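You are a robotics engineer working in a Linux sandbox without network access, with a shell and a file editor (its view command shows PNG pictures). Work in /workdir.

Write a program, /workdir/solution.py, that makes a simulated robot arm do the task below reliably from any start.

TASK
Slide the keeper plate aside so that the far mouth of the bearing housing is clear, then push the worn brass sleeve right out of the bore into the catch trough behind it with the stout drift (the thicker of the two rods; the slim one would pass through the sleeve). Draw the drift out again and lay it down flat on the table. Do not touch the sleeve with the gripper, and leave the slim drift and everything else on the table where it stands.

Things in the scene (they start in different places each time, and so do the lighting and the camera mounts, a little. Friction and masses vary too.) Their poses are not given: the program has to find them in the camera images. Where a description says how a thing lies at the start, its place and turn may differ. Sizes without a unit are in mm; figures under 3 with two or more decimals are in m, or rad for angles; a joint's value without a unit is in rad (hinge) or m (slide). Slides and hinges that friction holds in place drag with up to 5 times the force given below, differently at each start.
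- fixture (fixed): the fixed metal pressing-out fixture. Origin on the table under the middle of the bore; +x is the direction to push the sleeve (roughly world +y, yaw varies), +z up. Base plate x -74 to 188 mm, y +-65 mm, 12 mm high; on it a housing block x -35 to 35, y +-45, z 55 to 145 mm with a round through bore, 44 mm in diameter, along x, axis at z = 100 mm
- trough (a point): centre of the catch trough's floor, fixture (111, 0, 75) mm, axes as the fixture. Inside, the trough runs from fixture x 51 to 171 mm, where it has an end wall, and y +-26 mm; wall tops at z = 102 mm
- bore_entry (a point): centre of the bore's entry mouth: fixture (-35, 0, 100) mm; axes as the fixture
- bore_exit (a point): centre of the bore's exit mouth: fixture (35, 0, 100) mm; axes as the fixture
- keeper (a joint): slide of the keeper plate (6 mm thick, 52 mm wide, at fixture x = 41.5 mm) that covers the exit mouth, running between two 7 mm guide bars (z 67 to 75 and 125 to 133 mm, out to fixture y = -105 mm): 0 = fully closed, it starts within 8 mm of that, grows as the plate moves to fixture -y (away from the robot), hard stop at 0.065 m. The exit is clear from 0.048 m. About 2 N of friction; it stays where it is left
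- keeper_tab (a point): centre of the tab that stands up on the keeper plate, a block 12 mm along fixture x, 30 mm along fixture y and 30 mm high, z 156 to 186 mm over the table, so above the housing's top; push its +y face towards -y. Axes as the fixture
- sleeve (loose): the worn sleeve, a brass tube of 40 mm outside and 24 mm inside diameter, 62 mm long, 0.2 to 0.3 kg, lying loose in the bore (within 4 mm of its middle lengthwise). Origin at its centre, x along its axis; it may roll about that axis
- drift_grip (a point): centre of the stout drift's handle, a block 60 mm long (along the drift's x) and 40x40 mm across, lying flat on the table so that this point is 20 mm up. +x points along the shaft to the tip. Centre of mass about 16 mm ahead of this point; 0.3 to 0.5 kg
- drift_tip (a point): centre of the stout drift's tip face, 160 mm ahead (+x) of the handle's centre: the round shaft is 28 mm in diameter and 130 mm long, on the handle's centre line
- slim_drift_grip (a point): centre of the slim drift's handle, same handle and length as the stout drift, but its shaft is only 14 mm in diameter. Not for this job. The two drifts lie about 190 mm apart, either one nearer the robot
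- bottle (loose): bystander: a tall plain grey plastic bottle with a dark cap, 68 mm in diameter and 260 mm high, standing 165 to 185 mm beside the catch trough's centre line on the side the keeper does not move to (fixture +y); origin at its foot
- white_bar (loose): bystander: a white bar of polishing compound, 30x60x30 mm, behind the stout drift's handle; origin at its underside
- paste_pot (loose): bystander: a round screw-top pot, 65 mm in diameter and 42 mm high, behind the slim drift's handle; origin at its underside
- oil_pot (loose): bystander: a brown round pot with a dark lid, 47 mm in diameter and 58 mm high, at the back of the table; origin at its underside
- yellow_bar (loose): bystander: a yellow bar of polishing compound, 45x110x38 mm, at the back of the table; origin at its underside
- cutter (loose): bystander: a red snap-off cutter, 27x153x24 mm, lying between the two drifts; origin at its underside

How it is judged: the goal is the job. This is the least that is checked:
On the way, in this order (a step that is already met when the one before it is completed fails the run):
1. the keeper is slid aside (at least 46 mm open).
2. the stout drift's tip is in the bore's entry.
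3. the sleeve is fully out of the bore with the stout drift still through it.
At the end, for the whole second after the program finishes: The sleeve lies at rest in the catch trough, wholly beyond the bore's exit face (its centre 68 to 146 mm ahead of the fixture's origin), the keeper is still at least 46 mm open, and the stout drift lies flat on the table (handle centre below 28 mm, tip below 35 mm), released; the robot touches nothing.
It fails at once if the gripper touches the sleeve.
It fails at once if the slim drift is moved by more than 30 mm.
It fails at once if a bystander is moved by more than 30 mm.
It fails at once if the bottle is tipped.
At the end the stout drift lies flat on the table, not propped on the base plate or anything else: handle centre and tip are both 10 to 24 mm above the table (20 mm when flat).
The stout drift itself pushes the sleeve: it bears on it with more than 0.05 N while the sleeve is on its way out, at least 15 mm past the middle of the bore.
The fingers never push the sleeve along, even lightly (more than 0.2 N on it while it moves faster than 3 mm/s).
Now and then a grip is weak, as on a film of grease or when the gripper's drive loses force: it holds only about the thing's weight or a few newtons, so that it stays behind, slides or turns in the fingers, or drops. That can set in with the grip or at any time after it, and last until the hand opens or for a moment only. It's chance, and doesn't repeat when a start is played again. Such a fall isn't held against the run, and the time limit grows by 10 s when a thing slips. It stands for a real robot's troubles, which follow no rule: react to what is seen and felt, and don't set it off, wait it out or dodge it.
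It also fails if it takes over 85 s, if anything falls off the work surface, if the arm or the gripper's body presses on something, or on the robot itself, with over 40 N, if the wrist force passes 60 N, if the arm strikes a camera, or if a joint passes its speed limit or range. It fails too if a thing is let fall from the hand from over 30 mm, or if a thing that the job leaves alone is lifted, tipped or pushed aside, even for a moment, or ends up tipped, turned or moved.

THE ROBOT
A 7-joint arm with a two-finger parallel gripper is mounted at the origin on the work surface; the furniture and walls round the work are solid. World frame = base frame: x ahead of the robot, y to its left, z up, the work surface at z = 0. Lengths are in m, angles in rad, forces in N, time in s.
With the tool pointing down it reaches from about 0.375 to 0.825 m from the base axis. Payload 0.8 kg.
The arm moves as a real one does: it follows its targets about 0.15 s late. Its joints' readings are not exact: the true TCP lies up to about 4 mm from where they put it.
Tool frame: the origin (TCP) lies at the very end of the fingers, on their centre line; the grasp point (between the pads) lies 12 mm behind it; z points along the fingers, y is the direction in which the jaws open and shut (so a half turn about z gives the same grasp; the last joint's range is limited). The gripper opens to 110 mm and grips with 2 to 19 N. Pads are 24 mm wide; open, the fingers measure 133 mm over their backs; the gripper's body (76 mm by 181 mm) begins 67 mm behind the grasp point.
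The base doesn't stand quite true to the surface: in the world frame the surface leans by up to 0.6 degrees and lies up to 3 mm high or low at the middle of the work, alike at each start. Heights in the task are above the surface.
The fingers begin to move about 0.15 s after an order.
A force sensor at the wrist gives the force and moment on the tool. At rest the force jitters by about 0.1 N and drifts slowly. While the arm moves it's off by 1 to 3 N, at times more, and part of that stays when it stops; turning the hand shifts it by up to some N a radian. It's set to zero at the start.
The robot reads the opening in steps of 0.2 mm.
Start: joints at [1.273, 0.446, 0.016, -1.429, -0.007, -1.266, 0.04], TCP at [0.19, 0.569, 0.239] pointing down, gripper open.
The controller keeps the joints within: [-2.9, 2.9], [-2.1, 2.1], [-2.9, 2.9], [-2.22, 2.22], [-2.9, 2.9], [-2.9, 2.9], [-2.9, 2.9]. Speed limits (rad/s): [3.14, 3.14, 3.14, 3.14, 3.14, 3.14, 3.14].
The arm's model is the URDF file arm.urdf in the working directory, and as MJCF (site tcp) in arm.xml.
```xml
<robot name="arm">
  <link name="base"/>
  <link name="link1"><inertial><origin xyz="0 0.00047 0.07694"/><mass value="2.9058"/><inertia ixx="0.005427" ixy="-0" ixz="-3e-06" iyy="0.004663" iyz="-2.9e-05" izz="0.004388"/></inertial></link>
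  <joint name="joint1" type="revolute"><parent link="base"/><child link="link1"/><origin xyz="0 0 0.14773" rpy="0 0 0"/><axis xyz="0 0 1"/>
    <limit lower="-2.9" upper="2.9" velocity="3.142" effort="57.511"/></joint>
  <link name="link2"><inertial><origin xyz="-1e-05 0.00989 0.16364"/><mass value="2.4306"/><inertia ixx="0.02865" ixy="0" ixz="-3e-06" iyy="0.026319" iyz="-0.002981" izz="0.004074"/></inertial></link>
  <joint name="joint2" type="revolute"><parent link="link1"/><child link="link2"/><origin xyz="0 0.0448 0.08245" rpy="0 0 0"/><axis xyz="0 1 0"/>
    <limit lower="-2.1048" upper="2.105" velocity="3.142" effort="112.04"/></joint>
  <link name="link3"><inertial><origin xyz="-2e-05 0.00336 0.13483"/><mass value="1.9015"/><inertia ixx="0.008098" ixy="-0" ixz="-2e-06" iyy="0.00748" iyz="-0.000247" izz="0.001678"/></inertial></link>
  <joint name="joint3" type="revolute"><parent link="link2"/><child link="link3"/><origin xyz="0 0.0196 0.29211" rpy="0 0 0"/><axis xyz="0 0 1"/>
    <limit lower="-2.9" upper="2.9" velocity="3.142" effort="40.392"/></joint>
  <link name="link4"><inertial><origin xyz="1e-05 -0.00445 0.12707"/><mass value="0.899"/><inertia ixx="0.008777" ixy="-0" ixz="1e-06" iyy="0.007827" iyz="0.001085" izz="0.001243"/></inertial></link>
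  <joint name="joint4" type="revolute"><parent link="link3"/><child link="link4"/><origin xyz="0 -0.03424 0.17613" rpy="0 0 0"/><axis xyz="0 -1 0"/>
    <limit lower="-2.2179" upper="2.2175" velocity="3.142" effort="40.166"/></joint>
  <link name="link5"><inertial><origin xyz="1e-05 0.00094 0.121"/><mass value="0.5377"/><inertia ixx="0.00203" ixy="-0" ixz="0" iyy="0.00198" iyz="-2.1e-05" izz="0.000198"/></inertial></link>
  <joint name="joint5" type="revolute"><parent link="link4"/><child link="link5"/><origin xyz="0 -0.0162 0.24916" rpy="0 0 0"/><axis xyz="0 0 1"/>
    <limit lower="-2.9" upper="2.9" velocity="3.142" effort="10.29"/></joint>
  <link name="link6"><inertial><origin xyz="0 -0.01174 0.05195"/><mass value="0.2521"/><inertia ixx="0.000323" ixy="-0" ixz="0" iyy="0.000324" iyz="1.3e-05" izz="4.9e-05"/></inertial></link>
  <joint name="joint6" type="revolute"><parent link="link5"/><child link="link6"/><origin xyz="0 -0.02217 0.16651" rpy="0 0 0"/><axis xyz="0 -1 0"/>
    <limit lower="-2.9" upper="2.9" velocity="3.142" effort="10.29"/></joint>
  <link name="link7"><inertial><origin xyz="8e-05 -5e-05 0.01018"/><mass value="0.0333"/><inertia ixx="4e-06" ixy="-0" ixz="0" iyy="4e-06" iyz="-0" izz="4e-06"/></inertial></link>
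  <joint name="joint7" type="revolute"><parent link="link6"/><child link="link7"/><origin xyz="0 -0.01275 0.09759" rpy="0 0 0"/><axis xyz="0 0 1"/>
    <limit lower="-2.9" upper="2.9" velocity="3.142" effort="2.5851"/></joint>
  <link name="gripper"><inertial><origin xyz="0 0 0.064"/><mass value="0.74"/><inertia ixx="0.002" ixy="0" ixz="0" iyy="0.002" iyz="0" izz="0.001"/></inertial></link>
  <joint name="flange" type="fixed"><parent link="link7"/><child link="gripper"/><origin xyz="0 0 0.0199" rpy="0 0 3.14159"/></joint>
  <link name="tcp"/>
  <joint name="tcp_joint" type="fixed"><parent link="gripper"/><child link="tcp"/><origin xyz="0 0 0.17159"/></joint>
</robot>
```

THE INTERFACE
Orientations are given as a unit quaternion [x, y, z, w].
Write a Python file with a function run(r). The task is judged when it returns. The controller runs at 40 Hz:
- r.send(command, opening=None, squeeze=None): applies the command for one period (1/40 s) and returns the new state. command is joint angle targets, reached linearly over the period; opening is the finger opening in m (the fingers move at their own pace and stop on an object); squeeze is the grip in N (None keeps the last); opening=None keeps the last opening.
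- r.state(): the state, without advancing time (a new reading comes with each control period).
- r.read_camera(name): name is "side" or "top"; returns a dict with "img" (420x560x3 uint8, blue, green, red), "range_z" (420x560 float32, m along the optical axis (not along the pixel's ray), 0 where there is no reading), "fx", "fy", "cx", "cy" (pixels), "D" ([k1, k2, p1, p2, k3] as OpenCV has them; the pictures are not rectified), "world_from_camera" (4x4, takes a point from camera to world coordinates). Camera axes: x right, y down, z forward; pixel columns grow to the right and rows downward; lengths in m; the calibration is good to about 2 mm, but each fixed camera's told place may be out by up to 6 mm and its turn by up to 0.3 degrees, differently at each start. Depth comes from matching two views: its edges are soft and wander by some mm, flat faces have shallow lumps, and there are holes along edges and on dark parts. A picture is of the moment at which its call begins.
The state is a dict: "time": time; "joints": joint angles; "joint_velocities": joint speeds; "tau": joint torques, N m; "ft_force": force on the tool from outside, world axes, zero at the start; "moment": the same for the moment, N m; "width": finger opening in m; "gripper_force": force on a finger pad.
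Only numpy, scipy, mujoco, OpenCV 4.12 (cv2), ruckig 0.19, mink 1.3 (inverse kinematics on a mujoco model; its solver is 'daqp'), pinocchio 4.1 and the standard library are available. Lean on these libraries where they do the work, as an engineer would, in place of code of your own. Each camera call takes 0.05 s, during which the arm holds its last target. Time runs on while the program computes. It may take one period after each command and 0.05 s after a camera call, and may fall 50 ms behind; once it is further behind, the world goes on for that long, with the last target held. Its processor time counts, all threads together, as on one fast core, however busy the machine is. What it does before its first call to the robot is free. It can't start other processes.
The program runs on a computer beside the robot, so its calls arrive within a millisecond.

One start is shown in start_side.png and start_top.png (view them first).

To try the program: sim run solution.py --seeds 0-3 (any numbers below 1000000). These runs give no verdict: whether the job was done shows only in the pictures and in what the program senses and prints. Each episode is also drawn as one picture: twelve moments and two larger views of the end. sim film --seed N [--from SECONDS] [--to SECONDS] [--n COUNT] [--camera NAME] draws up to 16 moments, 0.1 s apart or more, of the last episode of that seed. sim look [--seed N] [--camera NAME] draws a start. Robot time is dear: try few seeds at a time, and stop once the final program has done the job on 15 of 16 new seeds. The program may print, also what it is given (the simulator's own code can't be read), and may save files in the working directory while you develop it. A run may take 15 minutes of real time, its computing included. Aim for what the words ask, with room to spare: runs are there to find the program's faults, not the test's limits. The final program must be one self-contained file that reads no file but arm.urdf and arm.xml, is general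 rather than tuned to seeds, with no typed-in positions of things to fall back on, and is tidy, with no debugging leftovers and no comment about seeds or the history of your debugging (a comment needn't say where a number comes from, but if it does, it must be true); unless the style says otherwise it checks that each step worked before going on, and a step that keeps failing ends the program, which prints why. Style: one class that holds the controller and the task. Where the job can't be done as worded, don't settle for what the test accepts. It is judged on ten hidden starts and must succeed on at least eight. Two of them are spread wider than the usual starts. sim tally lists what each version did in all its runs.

View /workdir/start_side.png

View /workdir/start_top.png

```bash
cd /workdir; ls -la; cat arm.xml; sim --help; nproc
```

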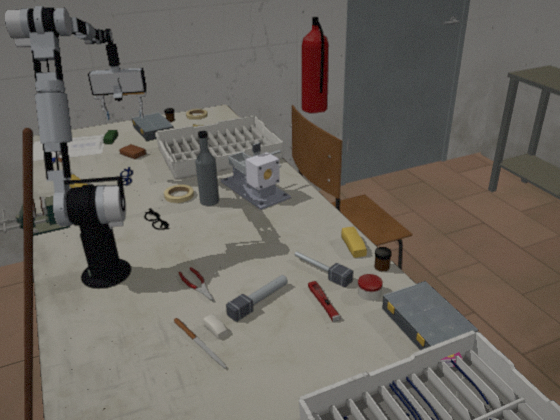

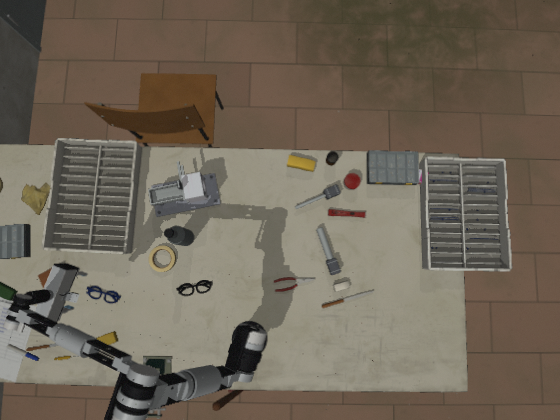

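```text
total 688
drwxr-xr-x  3 agent agent   4096 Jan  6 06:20 .
drwxr-xr-x 23 root  root    4096 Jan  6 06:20 ..
-rw-r--r--  1 agent agent   3439 Jan  1  1970 arm.urdf
-rw-r--r--  1 agent agent   2380 Jan  1  1970 arm.xml
drwxr-xr-x  2 agent agent   4096 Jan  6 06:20 pics
-rw-r--r--  1 agent agent 380244 Jan  1  1970 start_side.png
-rw-r--r--  1 agent agent 299707 Jan  1  1970 start_top.png
<mujoco model="arm">
  <compiler angle="radian" eulerseq="XYZ"/>
  <worldbody>
    <body name="link1" pos="0 0 0.14773" euler="0 0 0">
      <joint name="joint1" axis="0 0 1" range="-2.9 2.9" armature="0.985"/>
      <inertial pos="0 0.00047 0.07694" mass="2.9058" fullinertia="0.005427 0.004663 0.004388 -0 -3e-06 -2.9e-05"/>
      <body name="link2" pos="0 0.0448 0.08245" euler="0 0 0">
        <joint name="joint2" axis="0 1 0" range="-2.1048 2.105" armature="2.48"/>
        <inertial pos="-1e-05 0.00989 0.16364" mass="2.4306" fullinertia="0.02865 0.026319 0.004074 0 -3e-06 -0.002981"/>
        <body name="link3" pos="0 0.0196 0.29211" euler="0 0 0">
          <joint name="joint3" axis="0 0 1" range="-2.9 2.9" armature="0.626"/>
          <inertial pos="-2e-05 0.00336 0.13483" mass="1.9015" fullinertia="0.008098 0.00748 0.001678 -0 -2e-06 -0.000247"/>
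          <body name="link4" pos="0 -0.03424 0.17613" euler="0 0 0">
            <joint name="joint4" axis="0 -1 0" range="-2.2179 2.2175" armature="0.624"/>
            <inertial pos="1e-05 -0.00445 0.12707" mass="0.899" fullinertia="0.008777 0.007827 0.001243 -0 1e-06 0.001085"/>
            <body name="link5" pos="0 -0.0162 0.24916" euler="0 0 0">
              <joint name="joint5" axis="0 0 1" range="-2.9 2.9" armature="0.0406"/>
              <inertial pos="1e-05 0.00094 0.121" mass="0.5377" fullinertia="0.00203 0.00198 0.000198 -0 0 -2.1e-05"/>
              <body name="link6" pos="0 -0.02217 0.16651" euler="0 0 0">
                <joint name="joint6" axis="0 -1 0" range="-2.9 2.9" armature="0.0382"/>
                <inertial pos="0 -0.01174 0.05195" mass="0.2521" fullinertia="0.000323 0.000324 4.9e-05 -0 0 1.3e-05"/>
                <body name="link7" pos="0 -0.01275 0.09759" euler="0 0 0">
                  <joint name="joint7" axis="0 0 1" range="-2.9 2.9" armature="0.00488"/>
                  <inertial pos="8e-05 -5e-05 0.01018" mass="0.0333" fullinertia="4e-06 4e-06 4e-06 -0 0 -0"/>
                  <body name="gripper" pos="0 0 0.0199" euler="0 0 3.14159">
                    <inertial pos="0 0 0.064" mass="0.74" diaginertia="0.002 0.002 0.001"/>
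                    <site name="tcp" pos="0 0 0.17159"/>
                  </body>
                </body>
              </body>
            </body>
          </body>
        </body>
      </body>
    </body>
  </worldbody>
</mujoco>usage: sim [-h] {run,look,film,tally} ...

positional arguments:
  {run,look,film,tally}

options:
  -h, --help            show this help message and exit
4
```

```bash
cd /workdir; sim run --help; sim look --help; sim film --help; mkdir -p dev data; cat > dev/grab.py <<'E'
import numpy as np, pickle, os, time
def run(r):
    out={'state':r.state()}
    for n in ('top','side'):
        out[n]=[r.read_camera(n) for _ in range(6)]
    k=len(os.listdir('/workdir/data'))
    pickle.dump(out,open(f'/workdir/data/g{k}_{os.getpid()}.pkl','wb'))
    print(out['state'])
    for n in ('top','side'):
        print({a:b for a,b in out[n][0].items() if a not in('img','range_z')})
E
sim run dev/grab.py --seeds 0-0; ls data pics; python -c "import matplotlib; print(matplotlib.__version__)"
```

```text
usage: sim run [-h] [--seeds SEEDS] [--film] program

positional arguments:
  program

options:
  -h, --help     show this help message and exit
  --seeds SEEDS
  --film
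usage: sim look [-h] [--seed SEED] [--camera CAMERA]

options:
  -h, --help       show this help message and exit
  --seed SEED
  --camera CAMERA
usage: sim film [-h] [--seed SEED] [--from START] [--to STOP] [--n N]
                [--camera CAMERA]

options:
  -h, --help       show this help message and exit
  --seed SEED
  --from START
  --to STOP
  --n N
  --camera CAMERA
seed 0: ran (1.9 s)
  peaks (forces smoothed over 0.04 s; joint_speed as a share of its limit): {'wrist_N': 0.11, 'joint_speed': 0.0}
  printed:
    {'time': 0.0, 'joints': array([ 1.27319298,  0.44683539,  0.01568795, -1.43008625, -0.00681767,
           -1.26621654,  0.04041898]), 'joint_velocities': array([-0.00076762, -0.00034257, -0.0006228 ,  0.00045135,  0.00038332,
           -0.00011705,  0.00031126]), 'tau': array([-4.56517854e-02, -2.10643890e+01, -5.83988717e-01,  8.92382235e+00,
           -3.44861280e-01, -1.81054924e-02,  8.93952542e-03]), 'ft_force': array([0., 0., 0.]), 'moment': array([-0.00335676, -0.00217127, -0.00504909]), 'gripper_force': 0.0, 'width': 0.109725}
    {'fx': 392.74718305135445, 'fy': 392.74718305135445, 'cx': 281.1431625663912, 'cy': 206.68791910023145, 'D': array([-0.03699465,  0.        ,  0.        ,  0.        ,  0.        ]), 'world_from_camera': array([[ 2.63844089e-03, -9.90857659e-01,  1.34885650e-01,
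             3.18908756e-01],
           [-9.99996235e-01, -2.51261114e-03,  1.10308965e-03,
            -7.97595198e-02],
           [-7.54089645e-04, -1.34888052e-01, -9.90860558e-01,
             1.55484889e+00],
           [ 0.00000000e+00,  0.00000000e+00,  0.00000000e+00,
             1.00000000e+00]])}
    {'fx': 536.3895283397884, 'fy': 536.3895283397884, 'cx': 286.2074593501836, 'cy': 206.18673462936053, 'D': array([0.00541833, 0.        , 0.        , 0.        , 0.        ]), 'world_from_camera': array([[ 0.91771452, -0.21872212,  0.33160322, -0.01935419],
           [-0.39655673, -0.45546709,  0.79705238, -1.34258802],
           [-0.02329863, -0.86296603, -0.50472449,  0.90490798],
           [ 0.        ,  0.        ,  0.        ,  1.        ]])}
1 run
data:
g0_920.pkl

pics:
Traceback (most recent call last):
  File "<string>", line 1, in <module>
    import matplotlib; print(matplotlib.__version__)
    ^^^^^^^^^^^^^^^^^
ModuleNotFoundError: No module named 'matplotlib'
```

```bash
cd /workdir; rm data/*; sed -i "s/^    print(out\['state'\])//; s/^        print({a.*/        print(out[n][0]['world_from_camera'][:3,3])/; s/_{os.getpid()}//" dev/grab.py; for s in 0 1 2 3 4 5 6 7; do sim run dev/grab.py --seeds $s-$s | tail -3; done; ls data
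cat > dev/common.py <<'E'
import numpy as np, cv2, pickle
def load(k): return pickle.load(open(f'/workdir/data/g{k}.pkl','rb'))
def rays(c):
    K=np.array([[c['fx'],0,c['cx']],[0,c['fy'],c['cy']],[0,0,1]])
    u,v=np.meshgrid(np.arange(560.),np.arange(420.))
    p=cv2.undistortPoints(np.stack([u,v],-1).reshape(-1,1,2),K,c['D']).reshape(420,560,2)
    return np.dstack([p,np.ones((420,560))])
def cloud(fr):
    c=fr[0]; Z=np.stack([f['range_z'] for f in fr]); n=(Z>0).sum(0); z=Z.sum(0)/np.maximum(n,1)
    T=c['world_from_camera']
    P=(rays(c)*z[...,None])@T[:3,:3].T+T[:3,3]
    img=np.mean([f['img'] for f in fr],0).astype(np.uint8)
    return P,n>0,img
E
cat > dev/v1.py <<'E'
from common import *
d=load(0)
for n,(x0,x1,y0,y1) in (('top',(130,390,130,325)),('side',(170,430,130,345))):
    P,ok,img=cloud(d[n])
    h=cv2.applyColorMap(np.clip((P[...,2]+.02)/.22*255,0,255).astype(np.uint8),cv2.COLORMAP_TURBO); h[~ok]=0
    o=np.hstack([cv2.resize(a[y0:y1,x0:x1],None,fx=4,fy=4,interpolation=cv2.INTER_NEAREST) for a in (img,h)])
    cv2.imwrite(f'/workdir/pics/{n}.png',o)
    Z=np.stack([f['range_z'] for f in d[n]]); print(np.median(Z.std(0)[y0:y1,x0:x1]))
E
cd dev; python v1.py
```

View /workdir/pics/top.png

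View /workdir/pics/side.png

```text
    [ 0.31890876 -0.07975952  1.55484889]
    [-0.01935419 -1.34258802  0.90490798]
1 run
    [ 0.31867719 -0.09043827  1.5503374 ]
    [-0.00173166 -1.33765749  0.92809308]
1 run
    [ 0.30499918 -0.09803886  1.57921022]
    [ 0.00333888 -1.34269718  0.92315807]
1 run
    [ 0.32024065 -0.09845156  1.57409958]
    [-0.01971421 -1.34514525  0.91988809]
1 run
    [ 0.32086135 -0.09222257  1.54692664]
    [-0.01271353 -1.3363886   0.92867756]
1 run
    [ 0.29533256 -0.09211712  1.57697954]
    [ 0.00919965 -1.34781425  0.91392753]
1 run
    [ 0.30311412 -0.11084306  1.57781488]
    [-0.01646433 -1.34771229  0.92910913]
1 run
    [ 0.31999149 -0.08150405  1.54707981]
    [-0.01756449 -1.36158862  0.89911215]
1 run
g0.pkl
g1.pkl
g2.pkl
g3.pkl
g4.pkl
g5.pkl
g6.pkl
g7.pkl
0.0033221268
0.004063877
```

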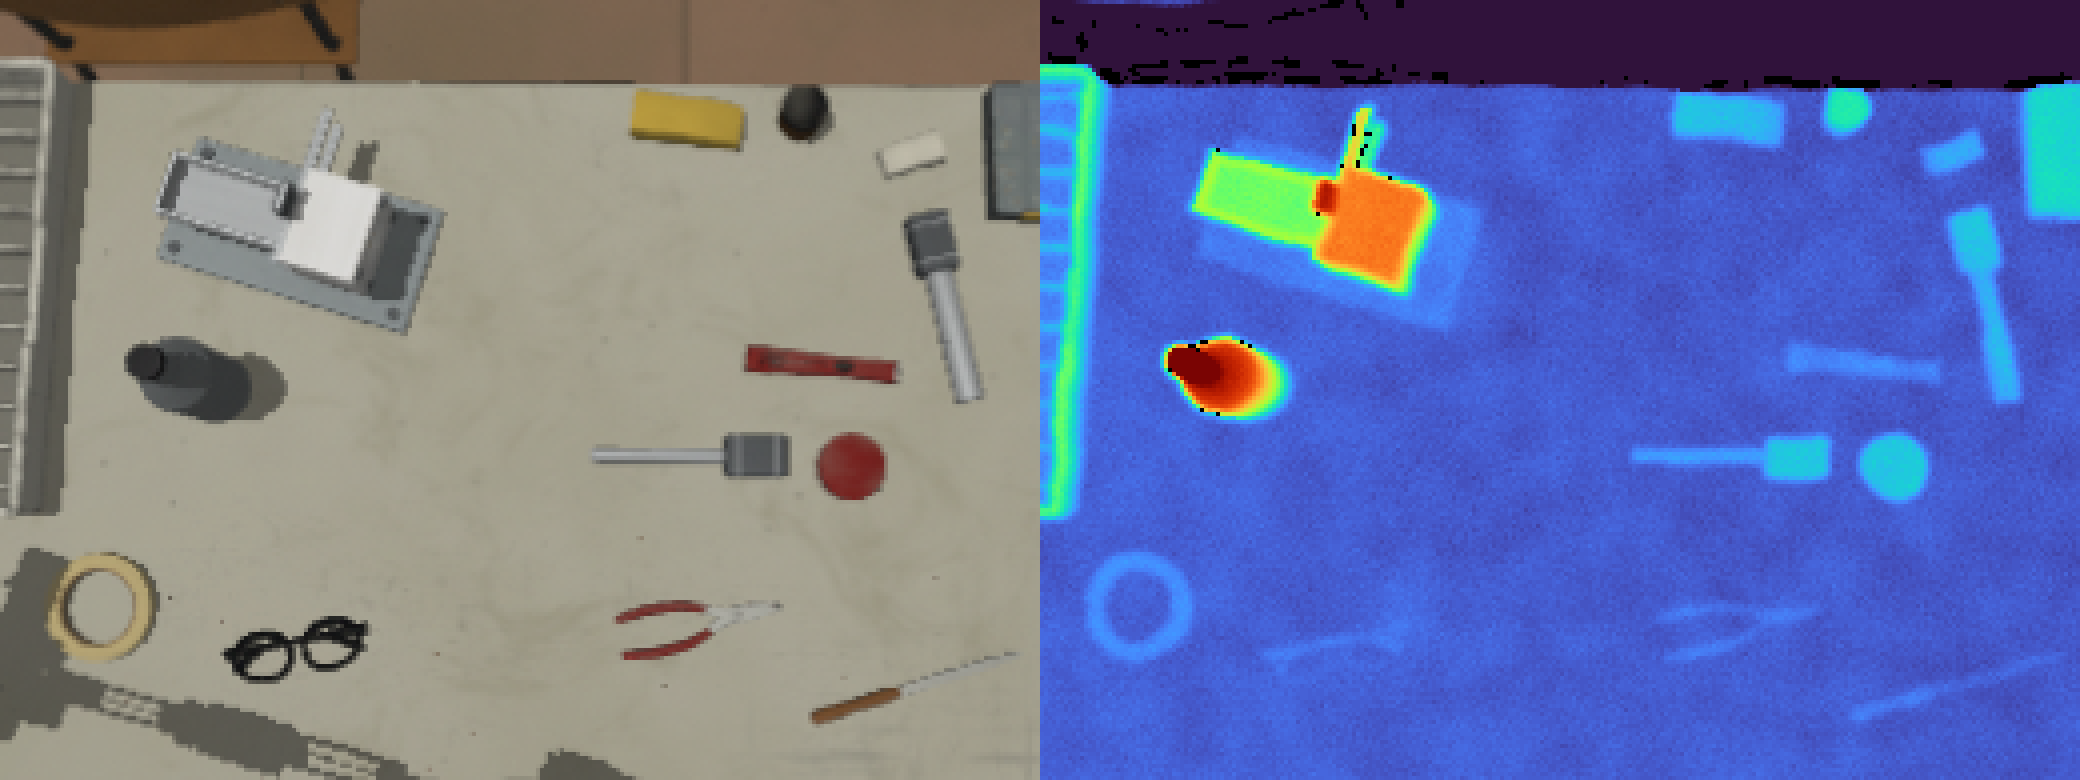

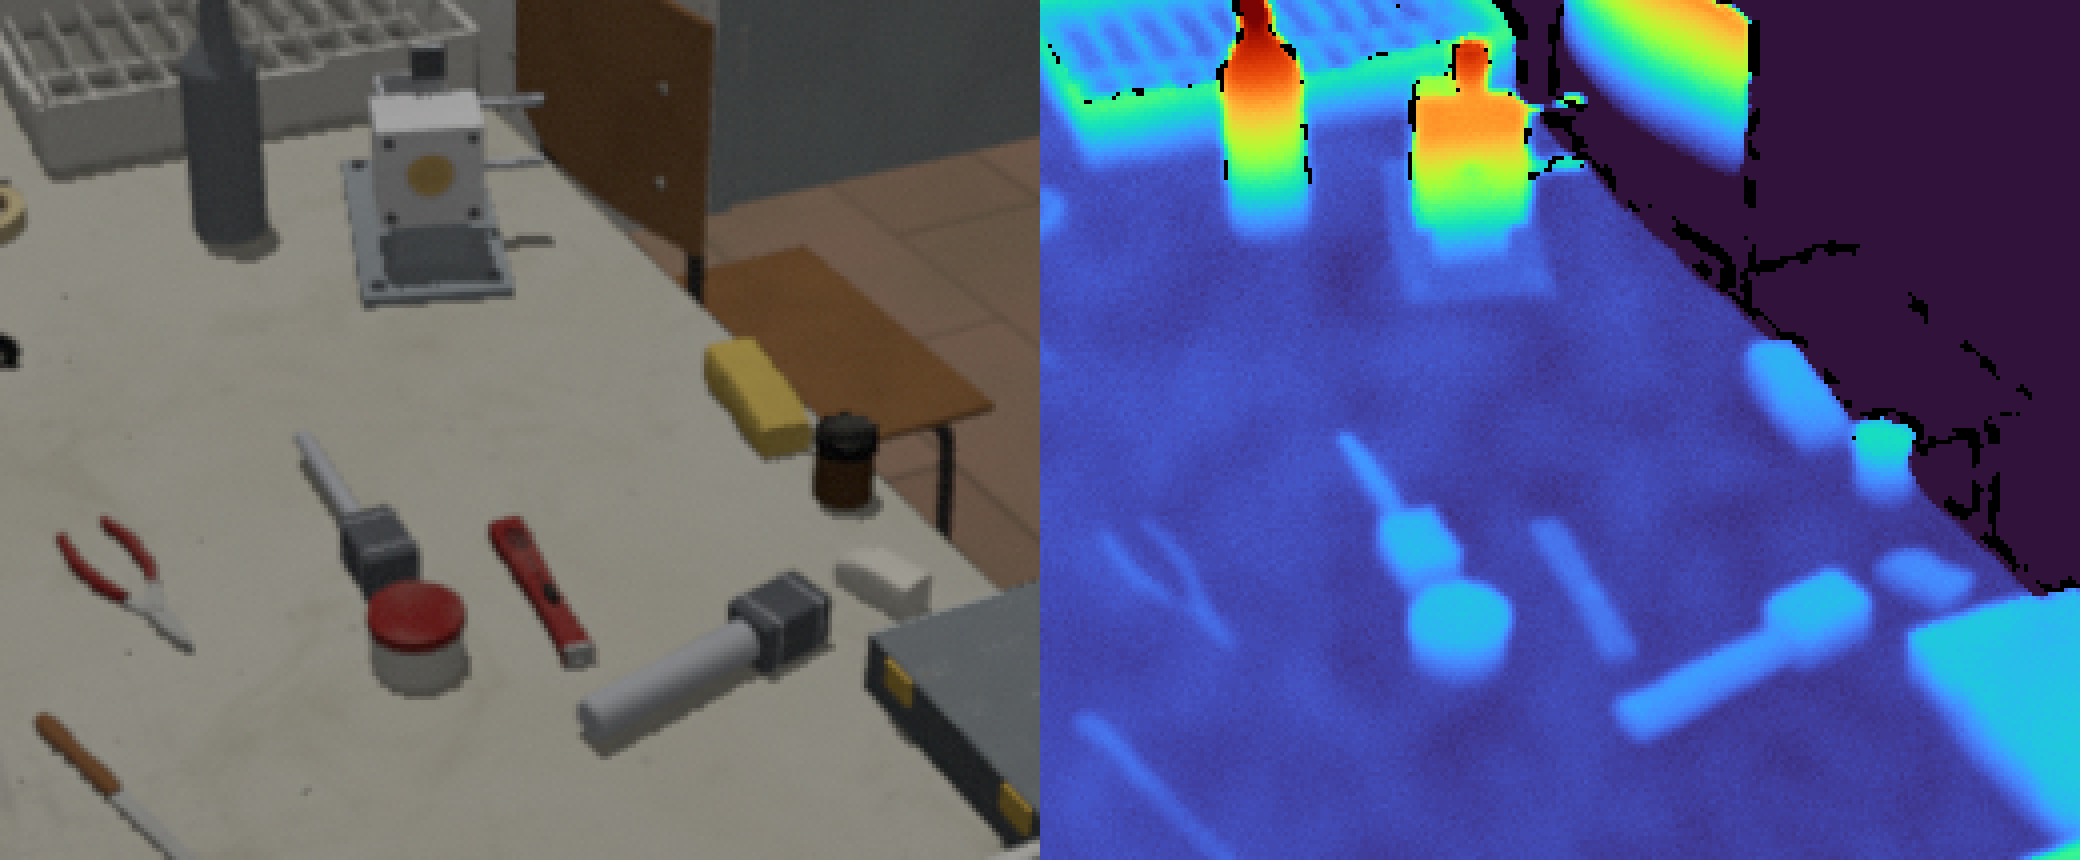

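```bash
cd /workdir/dev; cat > v2.py <<'E'
from common import *
T=[];S=[]
for k in range(8):
    d=load(k)
    P,ok,img=cloud(d['top']); T.append(cv2.resize(img[125:325,110:410],None,fx=2,fy=2,interpolation=cv2.INTER_CUBIC))
    for n in('top','side'):
        P,ok,img=cloud(d[n])
        m=ok&(P[...,0]>.15)&(P[...,0]<.72)&(abs(P[...,1])<.5)&(abs(P[...,2])<.02)
        Q=P[m]; A=np.c_[Q[:,0]-.5,Q[:,1],np.ones(len(Q))]; w=np.ones(len(Q),bool)
        for i in range(5):
            c=np.linalg.lstsq(A[w],Q[w,2],rcond=None)[0]; e=Q[:,2]-A@c; w=abs(e)<.006
        print(k,n,np.round(np.degrees(c[:2]),2),round(c[2]*1e3,1),round(e[w].std()*1e3,1))
    S.append(cv2.resize(img[130:330,150:450],None,fx=2,fy=2,interpolation=cv2.INTER_CUBIC))
g=lambda L:np.vstack([np.hstack(L[i:i+3]+[L[0]*0]*(3-len(L[i:i+3]))) for i in (0,3,6)])
cv2.imwrite('../pics/top.png',g(T));cv2.imwrite('../pics/side.png',g(S))
E
python v2.py
```

View /workdir/pics/top.png

View /workdir/pics/side.png

```text
0 top [-0.09  0.18] 2.8 2.1
0 side [-0.38  0.27] -3.7 2.0
1 top [-0.2   0.36] -3.0 2.1
1 side [-0.27  0.07] -7.5 1.9
2 top [0.02 0.27] 4.5 2.1
2 side [0.08 0.4 ] 1.7 1.9
3 top [-0.15 -0.06] 2.5 2.1
3 side [-0.05 -0.14] -7.9 1.9
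4 top [-0.21  0.19] -8.2 2.1
4 side [-0.19  0.29] -3.7 2.0
5 top [-0.16  0.11] -3.2 2.1
5 side [-0.04  0.27] 3.5 1.9
6 top [-0.02 -0.02] 0.5 2.1
6 side [0.01 0.08] -3.4 1.9
7 top [0.18 0.2 ] -7.9 2.0
7 side [-0.08  0.12] 0.5 1.8
```

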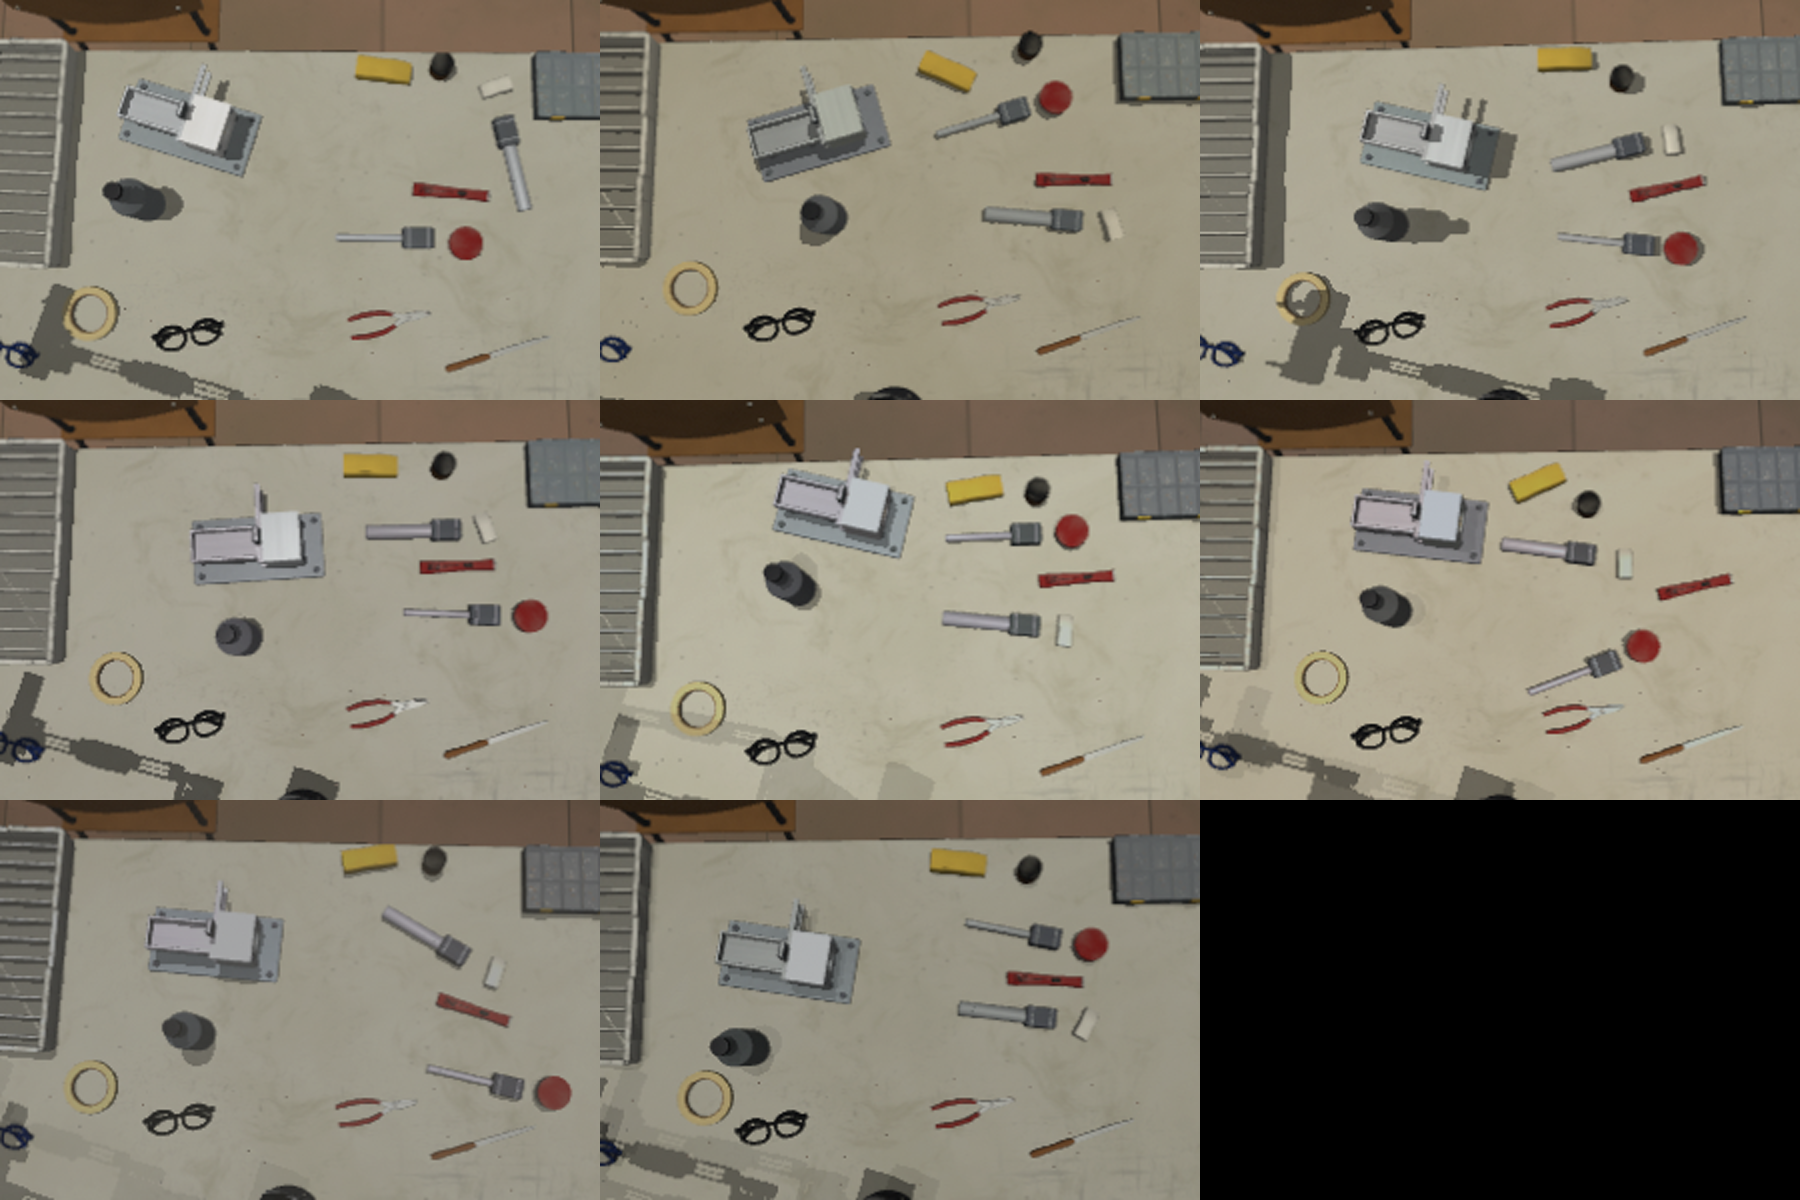

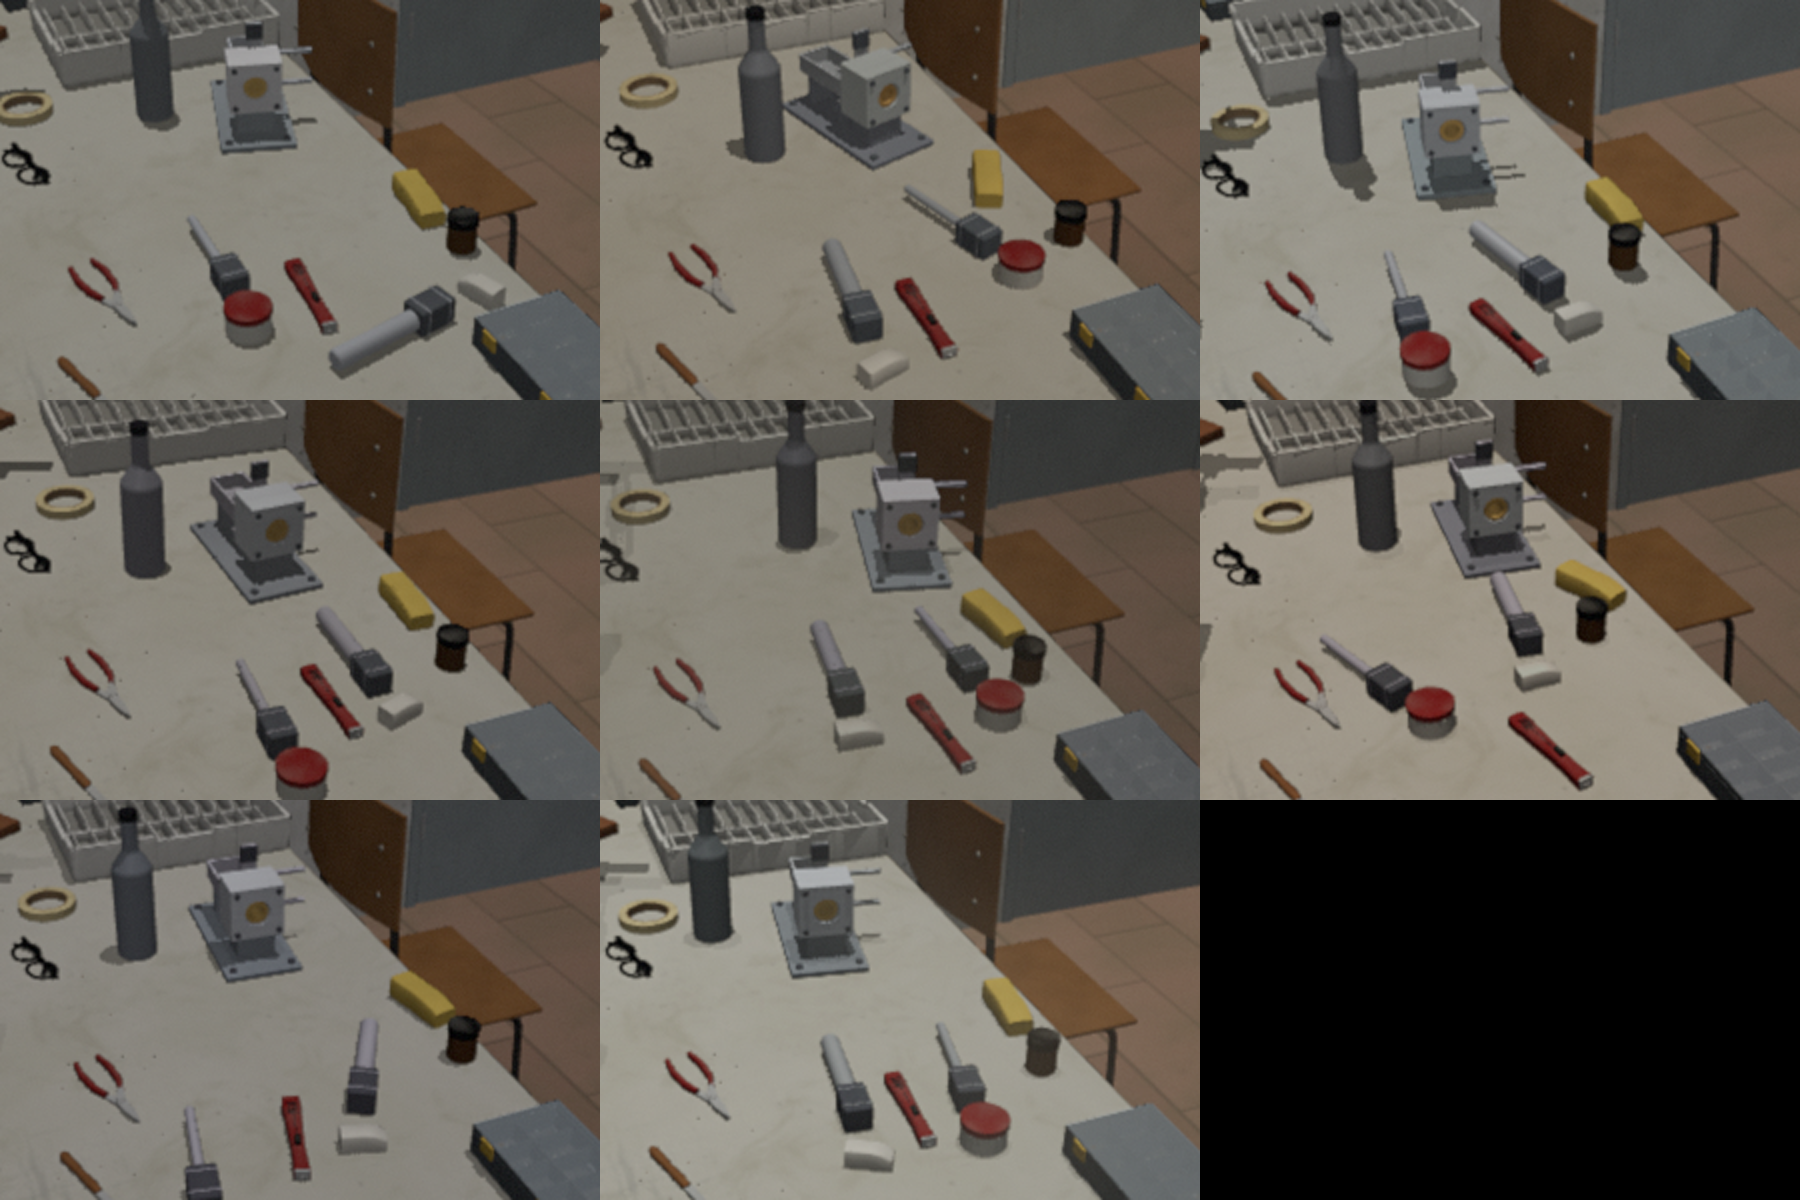

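```bash
cd /workdir/dev; cat > p1.py <<'E'
from common import *
import time
from scipy.optimize import least_squares
from scipy import ndimage
from scipy.spatial.transform import Rotation as Rot
FIX=np.array([[-74,188,-65,65,0,12],[-35,35,-45,45,55,145],[51,175,-30,30,70,75],[51,175,-30,-26,75,102],[51,175,26,30,75,102],[171,175,-30,30,75,102],[36,47,-105,30,125,133],[36,47,-105,30,67,75],[35.5,47.5,-19,11,156,186]])/1e3
def boxd(P,B):
    c=(B[:,::2]+B[:,1::2])/2;h=(B[:,1::2]-B[:,::2])/2
    q=abs(P[:,None]-c)-h
    return (np.linalg.norm(np.maximum(q,0),axis=2)+np.minimum(q.max(2),0)).min(1)
def level(P,ok):
    m=ok&(P[...,0]>.2)&(P[...,0]<.8)&(abs(P[...,1])<.55)&(abs(P[...,2])<.025)
    Q=P[m]; A=np.c_[Q[:,0],Q[:,1],np.ones(len(Q))]; w=np.ones(len(Q),bool)
    for i in range(5):
        c=np.linalg.lstsq(A[w],Q[w,2],rcond=None)[0]; e=Q[:,2]-A@c; w=abs(e)<.005
    R=Rot.from_rotvec([-c[1],c[0],0]).as_matrix(); o=Q[w].mean(0)
    return (P-o)@R.T+[o[0],o[1],0]
G=.005;X0,Y0=.1,-.75;NX,NY=180,300
def hmap(Q):
    i=np.round((Q[:,:2]-[X0,Y0])/G).astype(int); m=(i>=0).all(1)&(i<[NX,NY]).all(1)&(Q[:,2]>-.03)&(Q[:,2]<.3)
    H=np.full((NX,NY),-1,np.float32); np.maximum.at(H,tuple(i[m].T),Q[m,2]); H[H==-1]=0
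    return H
if __name__=='__main__':
  out=[];hs=[]
  for k in range(8):
    d=load(k); C={}
    for n in('top','side'):
        P,ok,img=cloud(d[n]); C[n]=level(P,ok)[ok]
    H=hmap(C['top']); hs.append(cv2.applyColorMap(np.clip(H/.04*255,0,255).astype(np.uint8),cv2.COLORMAP_TURBO)[::-1,::-1])
    t=time.time();best=(1e9,)
    u,v=np.meshgrid(np.arange(-40,41)*G,np.arange(-40,41)*G,indexing='ij')
    for yaw in np.radians(np.arange(30,150,6)):
        x=u*np.cos(yaw)+v*np.sin(yaw);y=-u*np.sin(yaw)+v*np.cos(yaw)
        T=np.zeros_like(x)
        for b in FIX: T=np.maximum(T,b[5]*((x>=b[0])&(x<=b[1])&(y>=b[2])&(y<=b[3])))
        S=cv2.matchTemplate(H,T.astype(np.float32),cv2.TM_SQDIFF,mask=(T>0).astype(np.float32))/(T>0).sum()
        i,j=np.unravel_index(S.argmin(),S.shape); best=min(best,(S[i,j],X0+(i+40)*G,Y0+(j+40)*G,yaw))
    print(k,np.round([best[0]**.5,best[1],best[2],np.degrees(best[3])],3),round(time.time()-t,2))
    row=[]
    for n in C:
        loc=lambda p,Q:(Q-[p[0],p[1],p[3]])@Rot.from_euler('z',p[2]).as_matrix()
        p=np.r_[best[1:],0];L=loc(p,C[n]);Q=C[n][(boxd(L,FIX)<.02)&(L[:,2]>.007)]
        s=least_squares(lambda p:boxd(loc(p,Q),FIX),p,loss='cauchy',f_scale=.002,x_scale=[1,1,10,1]);p=s.x
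        print('   ',n,np.round(p[[0,1,3]]*1e3,1),round(np.degrees(p[2]),2),len(Q),np.median(abs(s.fun)).round(4))
        L=loc(p,C[n]);L=L[(boxd(L,FIX)<.05)&(L[:,2]>.007)]
        for a,b in((0,1),(0,2)):
            im=np.zeros((400,500,3),np.uint8);f=lambda x,y:(int(150+x*1600),int((200 if b==1 else 370)-y*1600))
            for B in FIX: cv2.rectangle(im,f(B[2*a],B[2*b]),f(B[2*a+1],B[2*b+1]),(255,255,255))
            col=cv2.applyColorMap(np.clip(L[:,2]/.19*255,0,255).astype(np.uint8),cv2.COLORMAP_TURBO)[:,0]
            for q,c in zip(L,col): cv2.circle(im,f(q[a],q[b]),1,c.tolist(),-1)
            row.append(im)
    out.append(np.hstack(row))
  cv2.imwrite('../pics/a.png',np.vstack(out[:3]))
  cv2.imwrite('../pics/b.png',cv2.resize(np.vstack([np.hstack(hs[:2]),np.hstack(hs[2:4])]),None,fx=3,fy=3,interpolation=0))
E
python p1.py
cat > k.py <<'E'
import mujoco,numpy as np
m=mujoco.MjModel.from_xml_path('../arm.xml');d=mujoco.MjData(m);d.qpos[:]=[1.273, 0.446, 0.016, -1.429, -0.007, -1.266, 0.04];mujoco.mj_forward(m,d);print(d.site_xmat.reshape(3,3).round(3),d.xpos)
E
python k.py
```

View /workdir/pics/a.png

View /workdir/pics/b.png

```text
0 [3.30e-02 5.85e-01 1.75e-01 7.20e+01] 0.57
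    top [590.1 173.7  -0.8] 73.23 2202 0.0015
    side [583.3 178.5  -2.8] 74.29 1764 0.0019
1 [3.30e-02 5.75e-01 9.50e-02 1.02e+02] 0.58
    top [576.7  96.3  -1.1] 104.69 2219 0.0015
    side [ 5.851e+02  8.920e+01 -3.000e-01] 105.73 2704 0.0018
2 [2.90e-02 5.45e-01 8.00e-02 7.80e+01] 0.65
    top [546.6  82.2  -1.2] 75.99 2067 0.0015
    side [545.4  92.1  -0.8] 76.38 2094 0.0021
3 [2.90e-02 5.45e-01 2.50e-02 9.00e+01] 0.52
    top [546.4  23.5  -1.6] 92.58 2095 0.0015
    side [550.5  29.6  -1.5] 93.3 2484 0.0018
4 [3.70e-02 6.25e-01 4.00e-02 7.20e+01] 0.56
    top [631.7  40.   -1. ] 75.41 2144 0.0016
    side [633.9  42.1  -1.6] 74.62 2113 0.0019
5 [3.30e-02 5.95e-01 9.50e-02 8.40e+01] 0.59
    top [598.9  97.9  -1. ] 82.9 2057 0.0016
    side [594.4  99.9  -2.2] 82.54 2079 0.0019
6 [3.20e-02 5.35e-01 1.00e-01 8.40e+01] 0.61
    top [538.6 101.3  -1.4] 85.47 2044 0.0015
    side [546.2 112.5  -1.4] 84.93 2057 0.0021
7 [3.30e-02 5.05e-01 1.30e-01 7.80e+01] 0.6
    top [ 5.088e+02  1.322e+02 -1.000e-01] 80.87 2268 0.0015
    side [500.7 131.4  -1.8] 80.41 1987 0.0024
[[ 0.316  0.949 -0.   ]
 [ 0.949 -0.316  0.001]
 [ 0.001 -0.    -1.   ]] [[ 0.          0.          0.        ]
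 [ 0.          0.          0.14773   ]
 [-0.04282815  0.01314496  0.23018   ]
 [-0.0245939   0.13935448  0.49371573]
 [ 0.03057215  0.2024132   0.65238034]
 [ 0.11209514  0.42627159  0.57765039]
 [ 0.17748036  0.57274592  0.52777923]
 [ 0.18972607  0.56927386  0.43018641]
 [ 0.1897254   0.56928752  0.41028641]]
```

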